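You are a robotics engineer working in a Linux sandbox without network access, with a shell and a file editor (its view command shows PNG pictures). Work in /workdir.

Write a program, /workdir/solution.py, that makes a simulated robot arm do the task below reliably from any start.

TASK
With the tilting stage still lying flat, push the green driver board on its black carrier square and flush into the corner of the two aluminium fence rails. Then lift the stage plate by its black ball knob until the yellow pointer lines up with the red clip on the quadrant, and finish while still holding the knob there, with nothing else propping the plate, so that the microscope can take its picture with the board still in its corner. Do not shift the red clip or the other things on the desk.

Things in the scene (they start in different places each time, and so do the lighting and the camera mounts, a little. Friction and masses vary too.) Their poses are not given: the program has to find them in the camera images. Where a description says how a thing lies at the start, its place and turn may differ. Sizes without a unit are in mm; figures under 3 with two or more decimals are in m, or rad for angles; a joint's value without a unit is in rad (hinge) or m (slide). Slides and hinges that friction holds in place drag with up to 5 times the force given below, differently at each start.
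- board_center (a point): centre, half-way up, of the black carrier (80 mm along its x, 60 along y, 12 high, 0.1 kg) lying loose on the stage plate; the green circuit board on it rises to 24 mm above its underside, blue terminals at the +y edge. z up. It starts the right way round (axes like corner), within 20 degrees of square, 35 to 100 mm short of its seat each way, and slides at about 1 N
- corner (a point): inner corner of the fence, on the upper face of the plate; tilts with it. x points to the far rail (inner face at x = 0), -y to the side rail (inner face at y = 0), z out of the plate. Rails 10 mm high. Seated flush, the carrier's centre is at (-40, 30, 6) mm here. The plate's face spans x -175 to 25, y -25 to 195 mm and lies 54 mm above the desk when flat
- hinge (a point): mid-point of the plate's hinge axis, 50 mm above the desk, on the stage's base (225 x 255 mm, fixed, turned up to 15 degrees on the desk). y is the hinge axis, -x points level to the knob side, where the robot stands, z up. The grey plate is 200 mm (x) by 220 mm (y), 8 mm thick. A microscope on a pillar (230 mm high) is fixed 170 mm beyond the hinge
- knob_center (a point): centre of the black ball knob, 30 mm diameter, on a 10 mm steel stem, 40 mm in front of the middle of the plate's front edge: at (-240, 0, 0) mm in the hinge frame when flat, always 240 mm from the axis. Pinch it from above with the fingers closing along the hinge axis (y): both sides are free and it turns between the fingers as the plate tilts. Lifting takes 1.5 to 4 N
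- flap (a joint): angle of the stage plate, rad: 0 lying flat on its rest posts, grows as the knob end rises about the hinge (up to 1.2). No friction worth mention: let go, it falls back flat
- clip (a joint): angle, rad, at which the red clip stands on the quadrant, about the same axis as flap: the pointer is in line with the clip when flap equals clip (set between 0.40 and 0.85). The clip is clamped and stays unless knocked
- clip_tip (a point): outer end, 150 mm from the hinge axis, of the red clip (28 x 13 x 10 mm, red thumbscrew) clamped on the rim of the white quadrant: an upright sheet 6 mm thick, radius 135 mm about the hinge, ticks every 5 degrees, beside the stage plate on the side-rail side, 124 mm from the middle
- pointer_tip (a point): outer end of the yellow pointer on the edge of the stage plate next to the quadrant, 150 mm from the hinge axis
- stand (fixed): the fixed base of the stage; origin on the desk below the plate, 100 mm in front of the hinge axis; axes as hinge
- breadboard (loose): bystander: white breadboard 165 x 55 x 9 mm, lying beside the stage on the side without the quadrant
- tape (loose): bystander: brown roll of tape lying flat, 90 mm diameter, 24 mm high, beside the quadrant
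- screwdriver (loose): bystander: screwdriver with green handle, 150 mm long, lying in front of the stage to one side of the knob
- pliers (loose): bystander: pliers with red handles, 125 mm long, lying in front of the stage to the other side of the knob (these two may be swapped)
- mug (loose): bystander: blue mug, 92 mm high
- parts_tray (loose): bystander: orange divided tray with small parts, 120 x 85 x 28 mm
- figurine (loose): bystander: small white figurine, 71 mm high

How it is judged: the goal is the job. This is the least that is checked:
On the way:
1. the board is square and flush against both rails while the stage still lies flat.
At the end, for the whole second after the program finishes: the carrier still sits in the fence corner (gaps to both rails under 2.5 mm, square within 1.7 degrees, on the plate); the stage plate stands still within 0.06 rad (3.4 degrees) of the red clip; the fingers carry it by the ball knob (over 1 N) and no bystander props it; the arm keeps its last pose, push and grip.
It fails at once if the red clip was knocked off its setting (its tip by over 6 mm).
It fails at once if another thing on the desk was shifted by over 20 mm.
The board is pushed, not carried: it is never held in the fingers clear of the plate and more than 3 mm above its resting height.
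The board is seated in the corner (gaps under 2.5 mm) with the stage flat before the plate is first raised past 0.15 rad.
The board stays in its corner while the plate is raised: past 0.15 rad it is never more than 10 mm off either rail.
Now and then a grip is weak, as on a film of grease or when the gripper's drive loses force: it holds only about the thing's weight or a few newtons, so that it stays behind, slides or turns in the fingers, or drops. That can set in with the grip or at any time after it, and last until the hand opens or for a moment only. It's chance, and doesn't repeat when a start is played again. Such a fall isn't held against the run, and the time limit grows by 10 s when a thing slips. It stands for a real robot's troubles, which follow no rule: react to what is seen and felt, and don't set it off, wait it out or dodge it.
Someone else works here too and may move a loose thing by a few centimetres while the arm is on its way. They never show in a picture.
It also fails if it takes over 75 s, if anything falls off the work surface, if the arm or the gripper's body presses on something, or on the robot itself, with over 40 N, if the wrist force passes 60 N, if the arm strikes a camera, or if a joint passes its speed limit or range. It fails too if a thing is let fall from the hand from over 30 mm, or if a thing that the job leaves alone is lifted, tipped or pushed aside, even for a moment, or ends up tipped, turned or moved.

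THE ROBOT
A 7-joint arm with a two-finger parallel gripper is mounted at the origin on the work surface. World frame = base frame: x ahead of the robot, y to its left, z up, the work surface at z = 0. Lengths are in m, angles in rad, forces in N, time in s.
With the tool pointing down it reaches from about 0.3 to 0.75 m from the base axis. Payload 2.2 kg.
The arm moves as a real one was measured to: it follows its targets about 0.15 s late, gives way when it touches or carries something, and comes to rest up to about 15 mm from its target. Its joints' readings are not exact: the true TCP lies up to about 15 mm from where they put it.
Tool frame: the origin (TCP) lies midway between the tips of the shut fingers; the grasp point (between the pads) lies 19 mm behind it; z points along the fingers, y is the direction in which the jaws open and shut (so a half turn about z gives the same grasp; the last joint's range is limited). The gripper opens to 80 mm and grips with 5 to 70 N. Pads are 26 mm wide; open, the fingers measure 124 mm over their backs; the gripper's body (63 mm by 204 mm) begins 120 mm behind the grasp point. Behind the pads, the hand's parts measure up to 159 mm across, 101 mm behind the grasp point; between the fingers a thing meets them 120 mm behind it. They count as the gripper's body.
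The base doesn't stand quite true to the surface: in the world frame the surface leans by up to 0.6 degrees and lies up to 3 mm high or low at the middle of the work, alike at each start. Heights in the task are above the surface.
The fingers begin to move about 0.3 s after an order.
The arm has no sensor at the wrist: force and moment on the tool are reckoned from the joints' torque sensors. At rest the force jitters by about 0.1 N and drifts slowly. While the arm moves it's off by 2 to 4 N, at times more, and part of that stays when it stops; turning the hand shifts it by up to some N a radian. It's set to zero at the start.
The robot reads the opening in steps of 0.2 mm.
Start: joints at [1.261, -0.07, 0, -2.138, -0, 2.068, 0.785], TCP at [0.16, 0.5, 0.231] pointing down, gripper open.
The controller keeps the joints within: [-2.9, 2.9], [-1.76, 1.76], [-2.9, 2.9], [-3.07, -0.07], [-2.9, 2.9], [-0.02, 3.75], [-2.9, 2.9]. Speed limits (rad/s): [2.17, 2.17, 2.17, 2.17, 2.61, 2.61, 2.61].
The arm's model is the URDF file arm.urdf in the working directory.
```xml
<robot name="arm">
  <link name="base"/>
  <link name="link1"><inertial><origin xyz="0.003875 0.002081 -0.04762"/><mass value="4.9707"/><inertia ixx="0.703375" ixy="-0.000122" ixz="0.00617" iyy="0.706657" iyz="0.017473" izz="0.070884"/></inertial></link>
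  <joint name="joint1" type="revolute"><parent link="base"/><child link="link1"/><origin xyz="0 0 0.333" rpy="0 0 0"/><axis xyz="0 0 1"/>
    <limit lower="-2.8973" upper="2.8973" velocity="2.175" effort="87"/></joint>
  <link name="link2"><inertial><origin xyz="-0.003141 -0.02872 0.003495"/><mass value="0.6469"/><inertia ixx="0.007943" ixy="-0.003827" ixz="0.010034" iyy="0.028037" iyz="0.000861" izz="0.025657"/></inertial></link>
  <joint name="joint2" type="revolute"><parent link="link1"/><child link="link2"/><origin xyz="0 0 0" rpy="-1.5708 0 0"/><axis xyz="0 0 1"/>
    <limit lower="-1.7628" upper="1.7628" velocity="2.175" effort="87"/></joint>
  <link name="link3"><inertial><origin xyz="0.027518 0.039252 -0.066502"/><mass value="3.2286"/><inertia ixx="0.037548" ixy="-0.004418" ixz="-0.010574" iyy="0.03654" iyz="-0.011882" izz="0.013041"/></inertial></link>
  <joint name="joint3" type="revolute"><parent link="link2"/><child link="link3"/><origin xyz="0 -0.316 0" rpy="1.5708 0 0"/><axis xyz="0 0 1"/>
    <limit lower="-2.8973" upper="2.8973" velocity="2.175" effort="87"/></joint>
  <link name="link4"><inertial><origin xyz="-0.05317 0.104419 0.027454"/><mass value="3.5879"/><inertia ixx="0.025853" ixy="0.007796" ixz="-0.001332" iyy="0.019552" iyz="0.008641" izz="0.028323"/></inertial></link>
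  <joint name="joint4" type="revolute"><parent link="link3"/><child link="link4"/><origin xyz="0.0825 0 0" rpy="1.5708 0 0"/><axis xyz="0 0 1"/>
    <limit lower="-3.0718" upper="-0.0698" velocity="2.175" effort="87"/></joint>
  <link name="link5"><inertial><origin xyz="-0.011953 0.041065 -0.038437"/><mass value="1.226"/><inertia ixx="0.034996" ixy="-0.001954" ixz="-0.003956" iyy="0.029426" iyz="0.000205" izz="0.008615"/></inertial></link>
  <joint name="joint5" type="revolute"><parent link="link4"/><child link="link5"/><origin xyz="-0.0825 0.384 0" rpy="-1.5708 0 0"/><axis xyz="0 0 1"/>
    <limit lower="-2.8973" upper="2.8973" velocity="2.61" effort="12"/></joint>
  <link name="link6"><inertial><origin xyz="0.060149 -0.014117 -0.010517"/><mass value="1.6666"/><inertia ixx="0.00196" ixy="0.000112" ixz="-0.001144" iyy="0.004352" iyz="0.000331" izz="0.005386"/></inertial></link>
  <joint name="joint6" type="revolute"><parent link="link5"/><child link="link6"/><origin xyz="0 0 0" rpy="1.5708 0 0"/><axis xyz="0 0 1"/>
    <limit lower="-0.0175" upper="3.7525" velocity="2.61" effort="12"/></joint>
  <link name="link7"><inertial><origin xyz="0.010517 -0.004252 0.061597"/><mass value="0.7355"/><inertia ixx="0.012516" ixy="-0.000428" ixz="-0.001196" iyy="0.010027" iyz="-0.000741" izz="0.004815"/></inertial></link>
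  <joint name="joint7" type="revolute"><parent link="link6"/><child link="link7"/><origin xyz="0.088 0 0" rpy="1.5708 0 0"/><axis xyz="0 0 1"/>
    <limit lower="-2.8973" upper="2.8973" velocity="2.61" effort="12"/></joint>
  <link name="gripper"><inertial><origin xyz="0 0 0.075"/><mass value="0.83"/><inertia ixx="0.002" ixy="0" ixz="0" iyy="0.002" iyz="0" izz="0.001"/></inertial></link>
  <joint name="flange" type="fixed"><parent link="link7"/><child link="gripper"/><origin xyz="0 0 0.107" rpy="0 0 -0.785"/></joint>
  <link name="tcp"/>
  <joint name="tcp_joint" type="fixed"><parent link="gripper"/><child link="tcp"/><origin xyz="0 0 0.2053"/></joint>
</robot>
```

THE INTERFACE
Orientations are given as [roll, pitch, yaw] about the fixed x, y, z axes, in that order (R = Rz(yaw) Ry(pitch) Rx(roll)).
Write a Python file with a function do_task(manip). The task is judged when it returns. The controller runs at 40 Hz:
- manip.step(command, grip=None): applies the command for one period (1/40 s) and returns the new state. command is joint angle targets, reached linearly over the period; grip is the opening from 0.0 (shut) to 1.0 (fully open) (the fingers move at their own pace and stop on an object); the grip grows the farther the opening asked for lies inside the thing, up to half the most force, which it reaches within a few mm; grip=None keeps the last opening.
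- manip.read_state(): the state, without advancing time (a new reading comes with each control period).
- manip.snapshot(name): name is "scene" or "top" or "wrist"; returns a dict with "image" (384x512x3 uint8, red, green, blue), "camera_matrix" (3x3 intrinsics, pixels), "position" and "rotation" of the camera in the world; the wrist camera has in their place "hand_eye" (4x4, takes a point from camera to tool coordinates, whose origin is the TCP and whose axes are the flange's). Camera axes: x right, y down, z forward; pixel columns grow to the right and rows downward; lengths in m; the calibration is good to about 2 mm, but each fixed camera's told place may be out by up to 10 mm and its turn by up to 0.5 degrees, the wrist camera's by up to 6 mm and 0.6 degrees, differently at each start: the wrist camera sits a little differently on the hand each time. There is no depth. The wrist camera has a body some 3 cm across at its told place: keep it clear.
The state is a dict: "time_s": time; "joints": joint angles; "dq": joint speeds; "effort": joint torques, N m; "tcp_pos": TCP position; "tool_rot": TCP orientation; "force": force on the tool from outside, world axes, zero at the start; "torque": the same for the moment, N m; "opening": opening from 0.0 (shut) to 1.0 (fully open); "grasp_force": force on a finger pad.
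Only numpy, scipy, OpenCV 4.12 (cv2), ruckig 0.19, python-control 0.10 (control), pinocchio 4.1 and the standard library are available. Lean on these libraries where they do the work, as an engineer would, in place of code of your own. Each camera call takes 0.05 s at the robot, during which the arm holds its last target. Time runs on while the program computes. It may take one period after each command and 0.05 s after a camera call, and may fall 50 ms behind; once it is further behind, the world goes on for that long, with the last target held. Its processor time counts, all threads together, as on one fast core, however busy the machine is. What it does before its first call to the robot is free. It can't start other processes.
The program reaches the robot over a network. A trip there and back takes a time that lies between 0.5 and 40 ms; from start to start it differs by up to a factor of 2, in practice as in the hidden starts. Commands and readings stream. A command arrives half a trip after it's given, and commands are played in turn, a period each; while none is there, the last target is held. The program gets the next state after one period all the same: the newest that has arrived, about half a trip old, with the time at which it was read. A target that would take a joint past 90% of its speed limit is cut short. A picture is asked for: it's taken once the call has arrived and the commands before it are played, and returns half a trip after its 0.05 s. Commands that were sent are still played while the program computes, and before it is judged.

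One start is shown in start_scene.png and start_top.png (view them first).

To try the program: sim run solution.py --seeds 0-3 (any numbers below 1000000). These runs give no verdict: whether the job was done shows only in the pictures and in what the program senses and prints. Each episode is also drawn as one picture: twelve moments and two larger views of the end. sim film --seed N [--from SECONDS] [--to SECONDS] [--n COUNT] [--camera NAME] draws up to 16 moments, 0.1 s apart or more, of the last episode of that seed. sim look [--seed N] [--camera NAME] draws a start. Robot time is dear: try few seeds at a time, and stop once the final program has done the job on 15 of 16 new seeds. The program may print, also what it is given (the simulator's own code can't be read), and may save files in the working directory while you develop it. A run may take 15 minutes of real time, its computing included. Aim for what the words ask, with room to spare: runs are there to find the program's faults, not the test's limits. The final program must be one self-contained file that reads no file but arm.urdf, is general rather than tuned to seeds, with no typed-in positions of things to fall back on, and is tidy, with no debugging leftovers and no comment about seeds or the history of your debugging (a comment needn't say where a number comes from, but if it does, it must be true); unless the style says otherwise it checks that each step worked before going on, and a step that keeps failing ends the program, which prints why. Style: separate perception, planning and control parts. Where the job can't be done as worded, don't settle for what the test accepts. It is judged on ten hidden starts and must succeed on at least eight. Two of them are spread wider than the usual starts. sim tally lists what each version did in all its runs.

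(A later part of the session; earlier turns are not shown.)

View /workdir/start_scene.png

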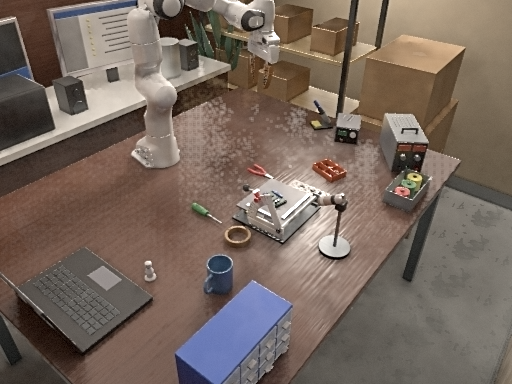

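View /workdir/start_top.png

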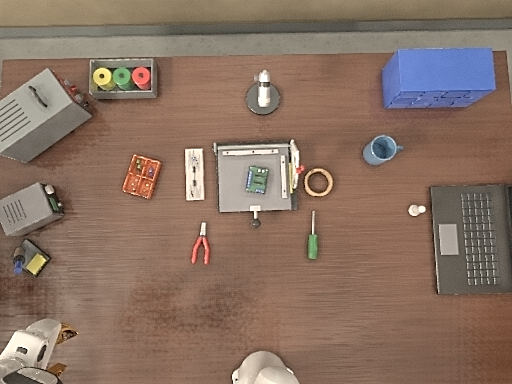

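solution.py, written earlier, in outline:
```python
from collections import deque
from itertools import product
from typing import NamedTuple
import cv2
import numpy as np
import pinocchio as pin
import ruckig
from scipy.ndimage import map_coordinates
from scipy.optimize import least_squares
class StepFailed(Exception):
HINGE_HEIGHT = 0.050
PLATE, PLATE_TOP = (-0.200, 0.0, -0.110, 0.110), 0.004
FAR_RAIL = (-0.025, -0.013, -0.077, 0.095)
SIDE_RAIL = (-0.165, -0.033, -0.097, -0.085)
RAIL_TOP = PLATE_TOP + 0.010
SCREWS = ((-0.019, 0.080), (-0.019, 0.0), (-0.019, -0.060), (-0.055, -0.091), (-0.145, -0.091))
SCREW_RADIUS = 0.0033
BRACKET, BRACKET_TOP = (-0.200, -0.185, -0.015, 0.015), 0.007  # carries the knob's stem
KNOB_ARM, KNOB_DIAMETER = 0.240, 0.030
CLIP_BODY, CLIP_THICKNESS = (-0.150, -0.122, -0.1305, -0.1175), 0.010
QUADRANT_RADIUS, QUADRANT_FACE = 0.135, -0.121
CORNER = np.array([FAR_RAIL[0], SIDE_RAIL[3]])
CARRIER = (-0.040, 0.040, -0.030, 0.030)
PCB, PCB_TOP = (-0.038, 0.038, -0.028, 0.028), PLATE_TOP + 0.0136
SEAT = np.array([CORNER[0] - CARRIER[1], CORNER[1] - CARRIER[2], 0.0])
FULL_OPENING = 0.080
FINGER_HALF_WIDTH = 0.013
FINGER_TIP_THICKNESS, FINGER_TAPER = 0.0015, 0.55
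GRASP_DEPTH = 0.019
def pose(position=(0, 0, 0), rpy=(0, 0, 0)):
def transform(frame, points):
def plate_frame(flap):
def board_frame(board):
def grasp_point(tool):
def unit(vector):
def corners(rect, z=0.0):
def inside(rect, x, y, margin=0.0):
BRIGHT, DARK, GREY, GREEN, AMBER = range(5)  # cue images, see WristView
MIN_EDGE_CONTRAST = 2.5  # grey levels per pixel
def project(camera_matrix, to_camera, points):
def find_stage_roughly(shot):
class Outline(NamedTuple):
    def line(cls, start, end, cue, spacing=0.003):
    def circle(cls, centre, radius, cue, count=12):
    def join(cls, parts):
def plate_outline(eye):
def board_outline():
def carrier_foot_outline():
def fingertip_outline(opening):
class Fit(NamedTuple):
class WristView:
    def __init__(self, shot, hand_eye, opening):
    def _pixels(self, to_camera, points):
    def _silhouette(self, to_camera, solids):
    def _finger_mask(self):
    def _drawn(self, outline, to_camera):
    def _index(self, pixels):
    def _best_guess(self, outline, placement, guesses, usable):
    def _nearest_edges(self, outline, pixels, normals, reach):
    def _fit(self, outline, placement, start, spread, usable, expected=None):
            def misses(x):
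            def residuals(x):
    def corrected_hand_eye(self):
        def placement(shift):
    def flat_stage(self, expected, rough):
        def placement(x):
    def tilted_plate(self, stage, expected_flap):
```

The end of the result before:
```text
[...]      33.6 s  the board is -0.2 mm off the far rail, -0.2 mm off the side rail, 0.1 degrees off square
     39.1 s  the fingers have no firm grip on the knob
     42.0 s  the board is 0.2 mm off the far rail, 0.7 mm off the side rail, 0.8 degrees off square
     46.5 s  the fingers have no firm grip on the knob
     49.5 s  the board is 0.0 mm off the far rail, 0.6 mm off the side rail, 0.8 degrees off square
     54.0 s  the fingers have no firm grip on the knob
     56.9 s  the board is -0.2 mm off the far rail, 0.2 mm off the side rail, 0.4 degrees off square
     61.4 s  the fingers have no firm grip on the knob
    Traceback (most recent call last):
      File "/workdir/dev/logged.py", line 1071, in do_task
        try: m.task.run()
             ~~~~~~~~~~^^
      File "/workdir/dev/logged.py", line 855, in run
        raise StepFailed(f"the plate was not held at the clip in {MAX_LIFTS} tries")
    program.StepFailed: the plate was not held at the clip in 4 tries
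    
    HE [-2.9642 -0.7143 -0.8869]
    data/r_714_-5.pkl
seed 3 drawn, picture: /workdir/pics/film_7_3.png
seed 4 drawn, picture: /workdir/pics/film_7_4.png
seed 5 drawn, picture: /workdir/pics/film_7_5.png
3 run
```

```bash
cd /workdir; python3 -c "
import pickle
for f in ['695_-135','699_-136','714_-5']:
  sh,log,X=pickle.load(open(f'data/r_{f}.pkl','rb'))
  print(sorted({(round(l['opening']*80,1),round(l['grasp_force'])) for l in log if l['grasp_force']>12}))
"; python3 dev/show.py data/r_714_-5.pkl; wc -l solution.py
```

View /workdir/z.png

View /workdir/z0.png

```text
[(25.6, 35), (25.8, 29)]
[(25.6, 35), (25.8, 29)]
[(25.6, 35), (25.8, 29)]
2.9 S [723.53 -17.9   52.31] [-0.58 -0.68 -5.12] tcp [-109.57  -36.67  187.46] (369, 0.89) B [-127.8     7.43  -17.12] (91, 0.83) 0.7717279635779973
4.8 S [725.95 -10.36  54.29] [-0.5  -0.94 -4.86] tcp [-119.44   76.4    47.83] (111, 0.94) B None (9, 0.09) None
6.5 S [725.28  -8.93  55.42] [-0.43 -1.32 -4.8 ] tcp [-116.29   82.72    4.03] (84, 0.87) B None (0, 0.0) None
8.6 S [723.61 -12.65  53.55] [-0.55 -0.87 -4.84] tcp [-128.91  -15.24   98.82] (268, 0.88) B [-127.83    7.66  -16.86] (86, 0.82) 0.7761326038410695
13.6 S [722.43 -11.2   54.23] [-0.62 -0.86 -4.79] tcp [-108.45   59.23   48.92] (134, 0.81) B [-128.07    7.37  -16.9 ] (90, 0.7) None
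19.4 S [721.48 -11.13  53.42] [-0.41 -0.87 -4.69] tcp [-127.6     1.3    51.34] (297, 0.9) B [-128.91  -55.31    0.12] (88, 0.69) None
21.5 S [721.92  -8.98  52.52] [-0.23 -0.61 -4.72] tcp [-191.59  -57.97   48.55] (135, 0.75) B [-128.9   -55.2     0.43] (88, 0.69) 0.7773521437300649
27.2 S [721.58 -11.43  51.73] [-0.39 -0.74 -4.77] tcp [-130.02  -54.38   51.21] (244, 0.9) B [-64.27 -53.01   0.12] (86, 0.67) 0.776189197018952
29.3 S [721.16 -13.64  52.36] [-0.5  -0.81 -4.77] tcp [-64.76   1.95  47.92] (252, 0.85) B [-64.48 -52.79   0.18] (89, 0.7) None
33.7 S [721.18 -13.84  52.01] [-0.47 -0.65 -4.86] tcp [-62.72   0.01  49.71] (262, 0.9) B [-64.77 -55.25   0.1 ] (87, 0.68) None
36.1 S [723.77  -4.06  56.18] [-0.55 -0.88 -4.6 ] tcp [-221.4   -10.19   66.01] (188, 0.81) B None (0, 0.0) None
42.1 S [723.78 -12.85  53.38] [-0.41 -0.74 -4.78] tcp [-130.72  -10.73  100.37] (268, 0.83) B [-64.72 -54.91   0.82] (94, 0.73) 0.7776749959443143
43.5 S [723.81  -4.07  56.33] [-0.62 -0.87 -4.55] tcp [-220.39   -8.17   67.69] (193, 0.82) B None (0, 0.0) None
49.5 S [723.78 -12.86  53.49] [-0.37 -0.8  -4.79] tcp [-130.53  -10.76  100.6 ] (266, 0.83) B [-64.62 -54.94   0.79] (89, 0.7) 0.7775333733101941
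50.9 S [723.82  -4.04  56.36] [-0.59 -0.9  -4.53] tcp [-220.46   -8.16   67.62] (193, 0.82) B None (0, 0.0) None
56.9 S [723.76 -12.86  53.47] [-0.35 -0.78 -4.79] tcp [-130.57  -10.78  100.56] (265, 0.83) B [-64.57 -55.12   0.4 ] (89, 0.7) 0.7769257358793397
58.3 S [723.82  -4.09  56.28] [-0.55 -0.87 -4.54] tcp [-220.48   -8.11   67.67] (193, 0.82) B None (0, 0.0) None
64.3 S [723.74 -12.88  53.48] [-0.37 -0.8  -4.8 ] tcp [-130.48  -10.92  100.54] (264, 0.83) B [-64.55 -55.01   0.67] (92, 0.72) 0.7774011963972887
1055 solution.py
```

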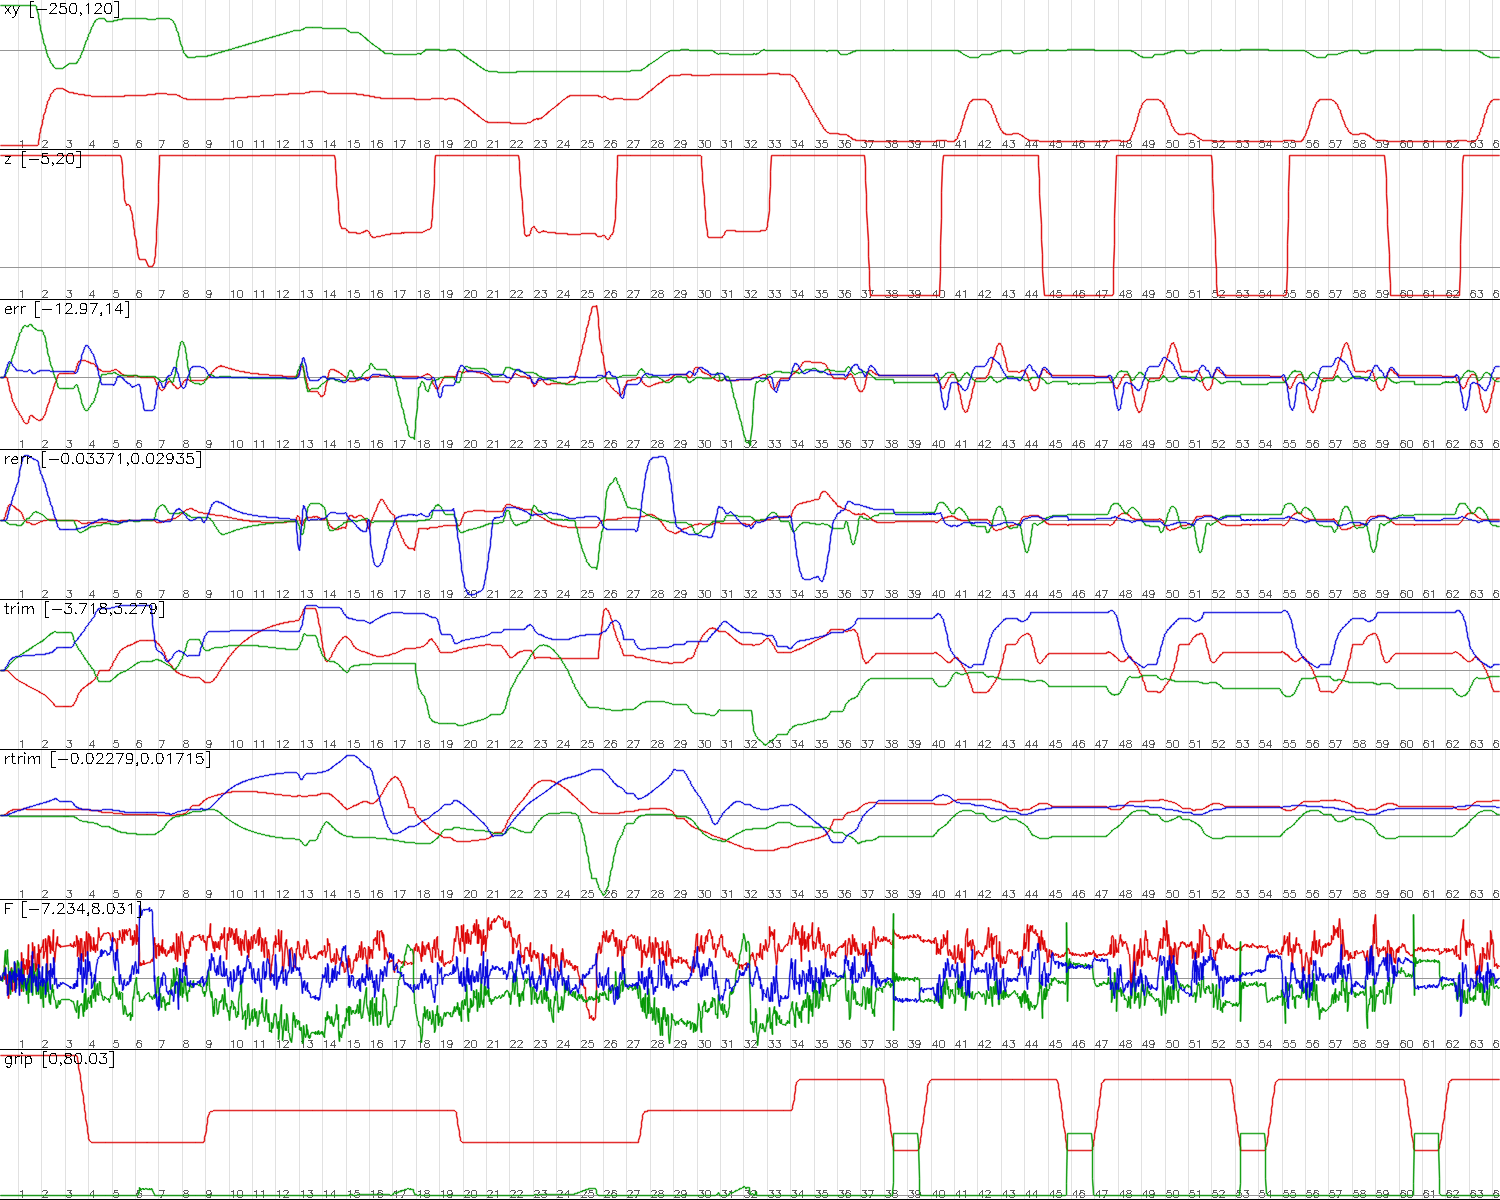

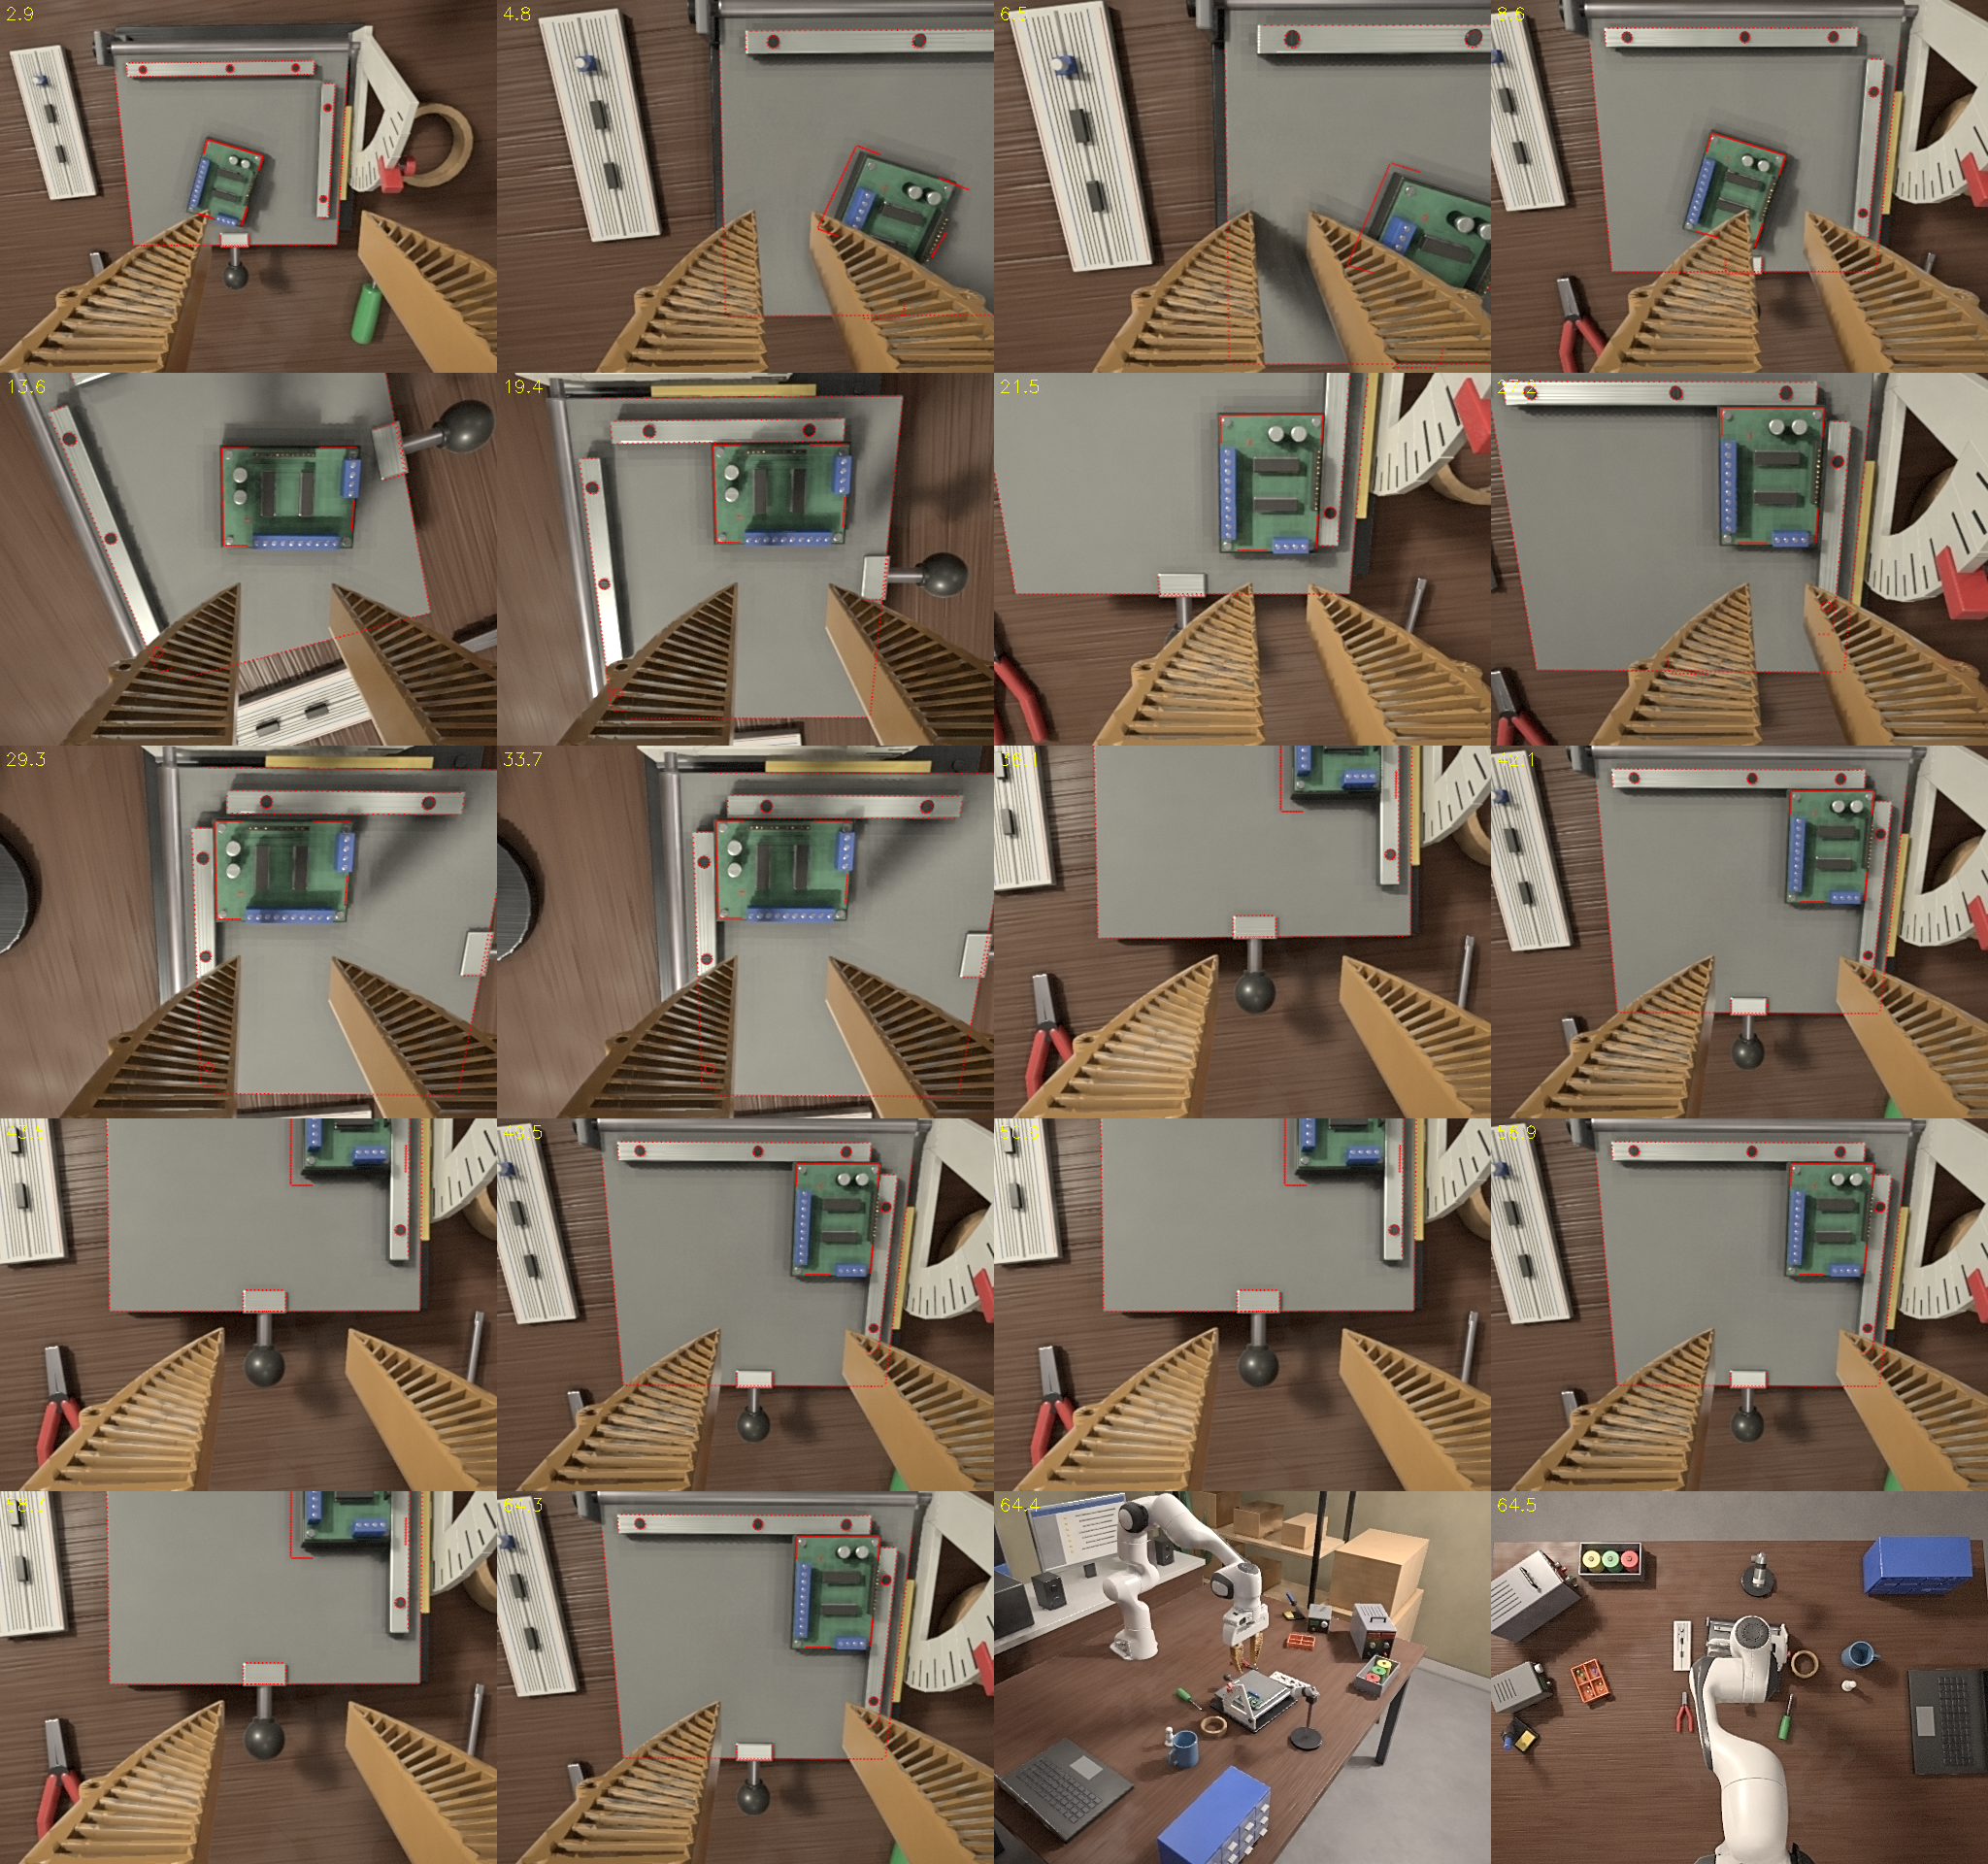

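```bash
cd /workdir; cat > dev/t3.py <<'E'
import sys,pickle,glob;sys.path[:0]=['.','dev']
from solution import *
np.set_printoptions(precision=1,suppress=True,linewidth=200)
ims=[]
for f in sorted(glob.glob('data/r_*')):
  sh,log,X=pickle.load(open(f,'rb'));print(f);n=0
  for s in sh[1:-2]:
    st=s['st'];T=pose(st['tcp_pos'],st['tool_rot']);v=WristView(s,X,st['opening']*.08)
    if st['grasp_force']>12:continue
    P=v.flat_stage(np.linalg.inv(T@X)@s['S'],s is sh[1]);b=v.board_pose(P)
    if b is None or n>5:continue
    o=board_outline();px,nr=v._drawn(o,P@board_frame(b));d,fo=v._nearest_edges(o,px,nr,3)
    cut=np.where(np.linalg.norm(np.diff(o.points,axis=0),axis=1)>.0012)[0]+1
    print(np.array([np.median(x) for x in np.split(d,cut)]),b*[1e3,1e3,57.3]);n+=1
    if n==6:
        c=px.mean(0).astype(int);ims.append(cv2.getRectSubPix(s['image'],(130,170),(float(c[0]),float(c[1]+20))))
sh,log,X=pickle.load(open('data/r_695_-135.pkl','rb'));ims[0]=sh[-3]['image'][:170,300:430]
cv2.imwrite('z.png',cv2.resize(np.hstack(ims)[...,::-1],None,fx=3.8,fy=3.8,interpolation=cv2.INTER_CUBIC))
E
python3 dev/t3.py
```

View /workdir/z.png

```text
data/r_695_-135.pkl
[ 0.1  0.1 -0.3  0.2 -0.4] [-111.9   28.5  -16.7]
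[-0.1 -0.  -0.2  0.1 -0.1] [-111.9   28.7  -16.8]
[ 0.2  0.1  0.   0.3 -0.3] [-111.9   28.6  -16.7]
[ 0.1  0.1 -0.2  0.3 -0.1] [-111.9   28.7  -16.7]
[ 0.1  0.1 -0.1  0.4 -0.2] [-112.   -55.1    0.1]
[ 0.4  0.1  0.4  0.1 -0.1] [-112.   -55.     0.3]
data/r_695_-55.pkl
[ 0.8  0.1  0.6  0.7 -0.1] [-111.5    7.3  -11.7]
[ 0.7  0.1  0.8  1.  -0. ] [-111.6    7.4  -11.9]
[ 0.2  0.1  1.3  1.3 -0. ] [-111.4    7.3  -12.3]
[ 0.9  0.1  0.4  0.8 -0. ] [-111.5    7.2  -11.7]
[ 0.5  0.1  1.2  1.4 -0. ] [-111.6    7.3  -12.1]
[ 0.3  0.   1.5  1.5 -0.1] [-110.7  -55.5   -0. ]
data/r_699_-136.pkl
[ 0.3 -0.   0.6 -2.5 -0. ] [-126.6   10.6  -12.7]
[ 0.4  0.1  0.5  0.7 -0. ] [-127.2   10.6  -12.6]
[ 0.2  0.1  0.3  1.1 -0.1] [-126.9   10.7  -12.8]
[0.5 0.1 0.7 1.  0. ] [-126.6   10.5  -12.5]
[ 0.3  0.1  0.9  1.4 -0.2] [-127.1   10.7  -12.7]
[ 0.5  0.   1.2  1.6 -0. ] [-125.5  -55.3    0. ]
data/r_714_-5.pkl
[ 0.3 -0.   1.6 -2.5 -0. ] [-127.8    7.4  -17.1]
[ 0.4 -0.   1.1 -1.7  0.1] [-127.8    7.7  -16.9]
[ 0.2  0.   1.1  1.3 -0. ] [-128.1    7.4  -16.9]
[ 0.2  0.   1.3  1.6 -0. ] [-128.9  -55.3    0.1]
[ 0.5  0.1  1.2  1.2 -0. ] [-128.9  -55.2    0.4]
[0.3 0.1 1.8 1.5 0. ] [-64.3 -53.    0.1]
```

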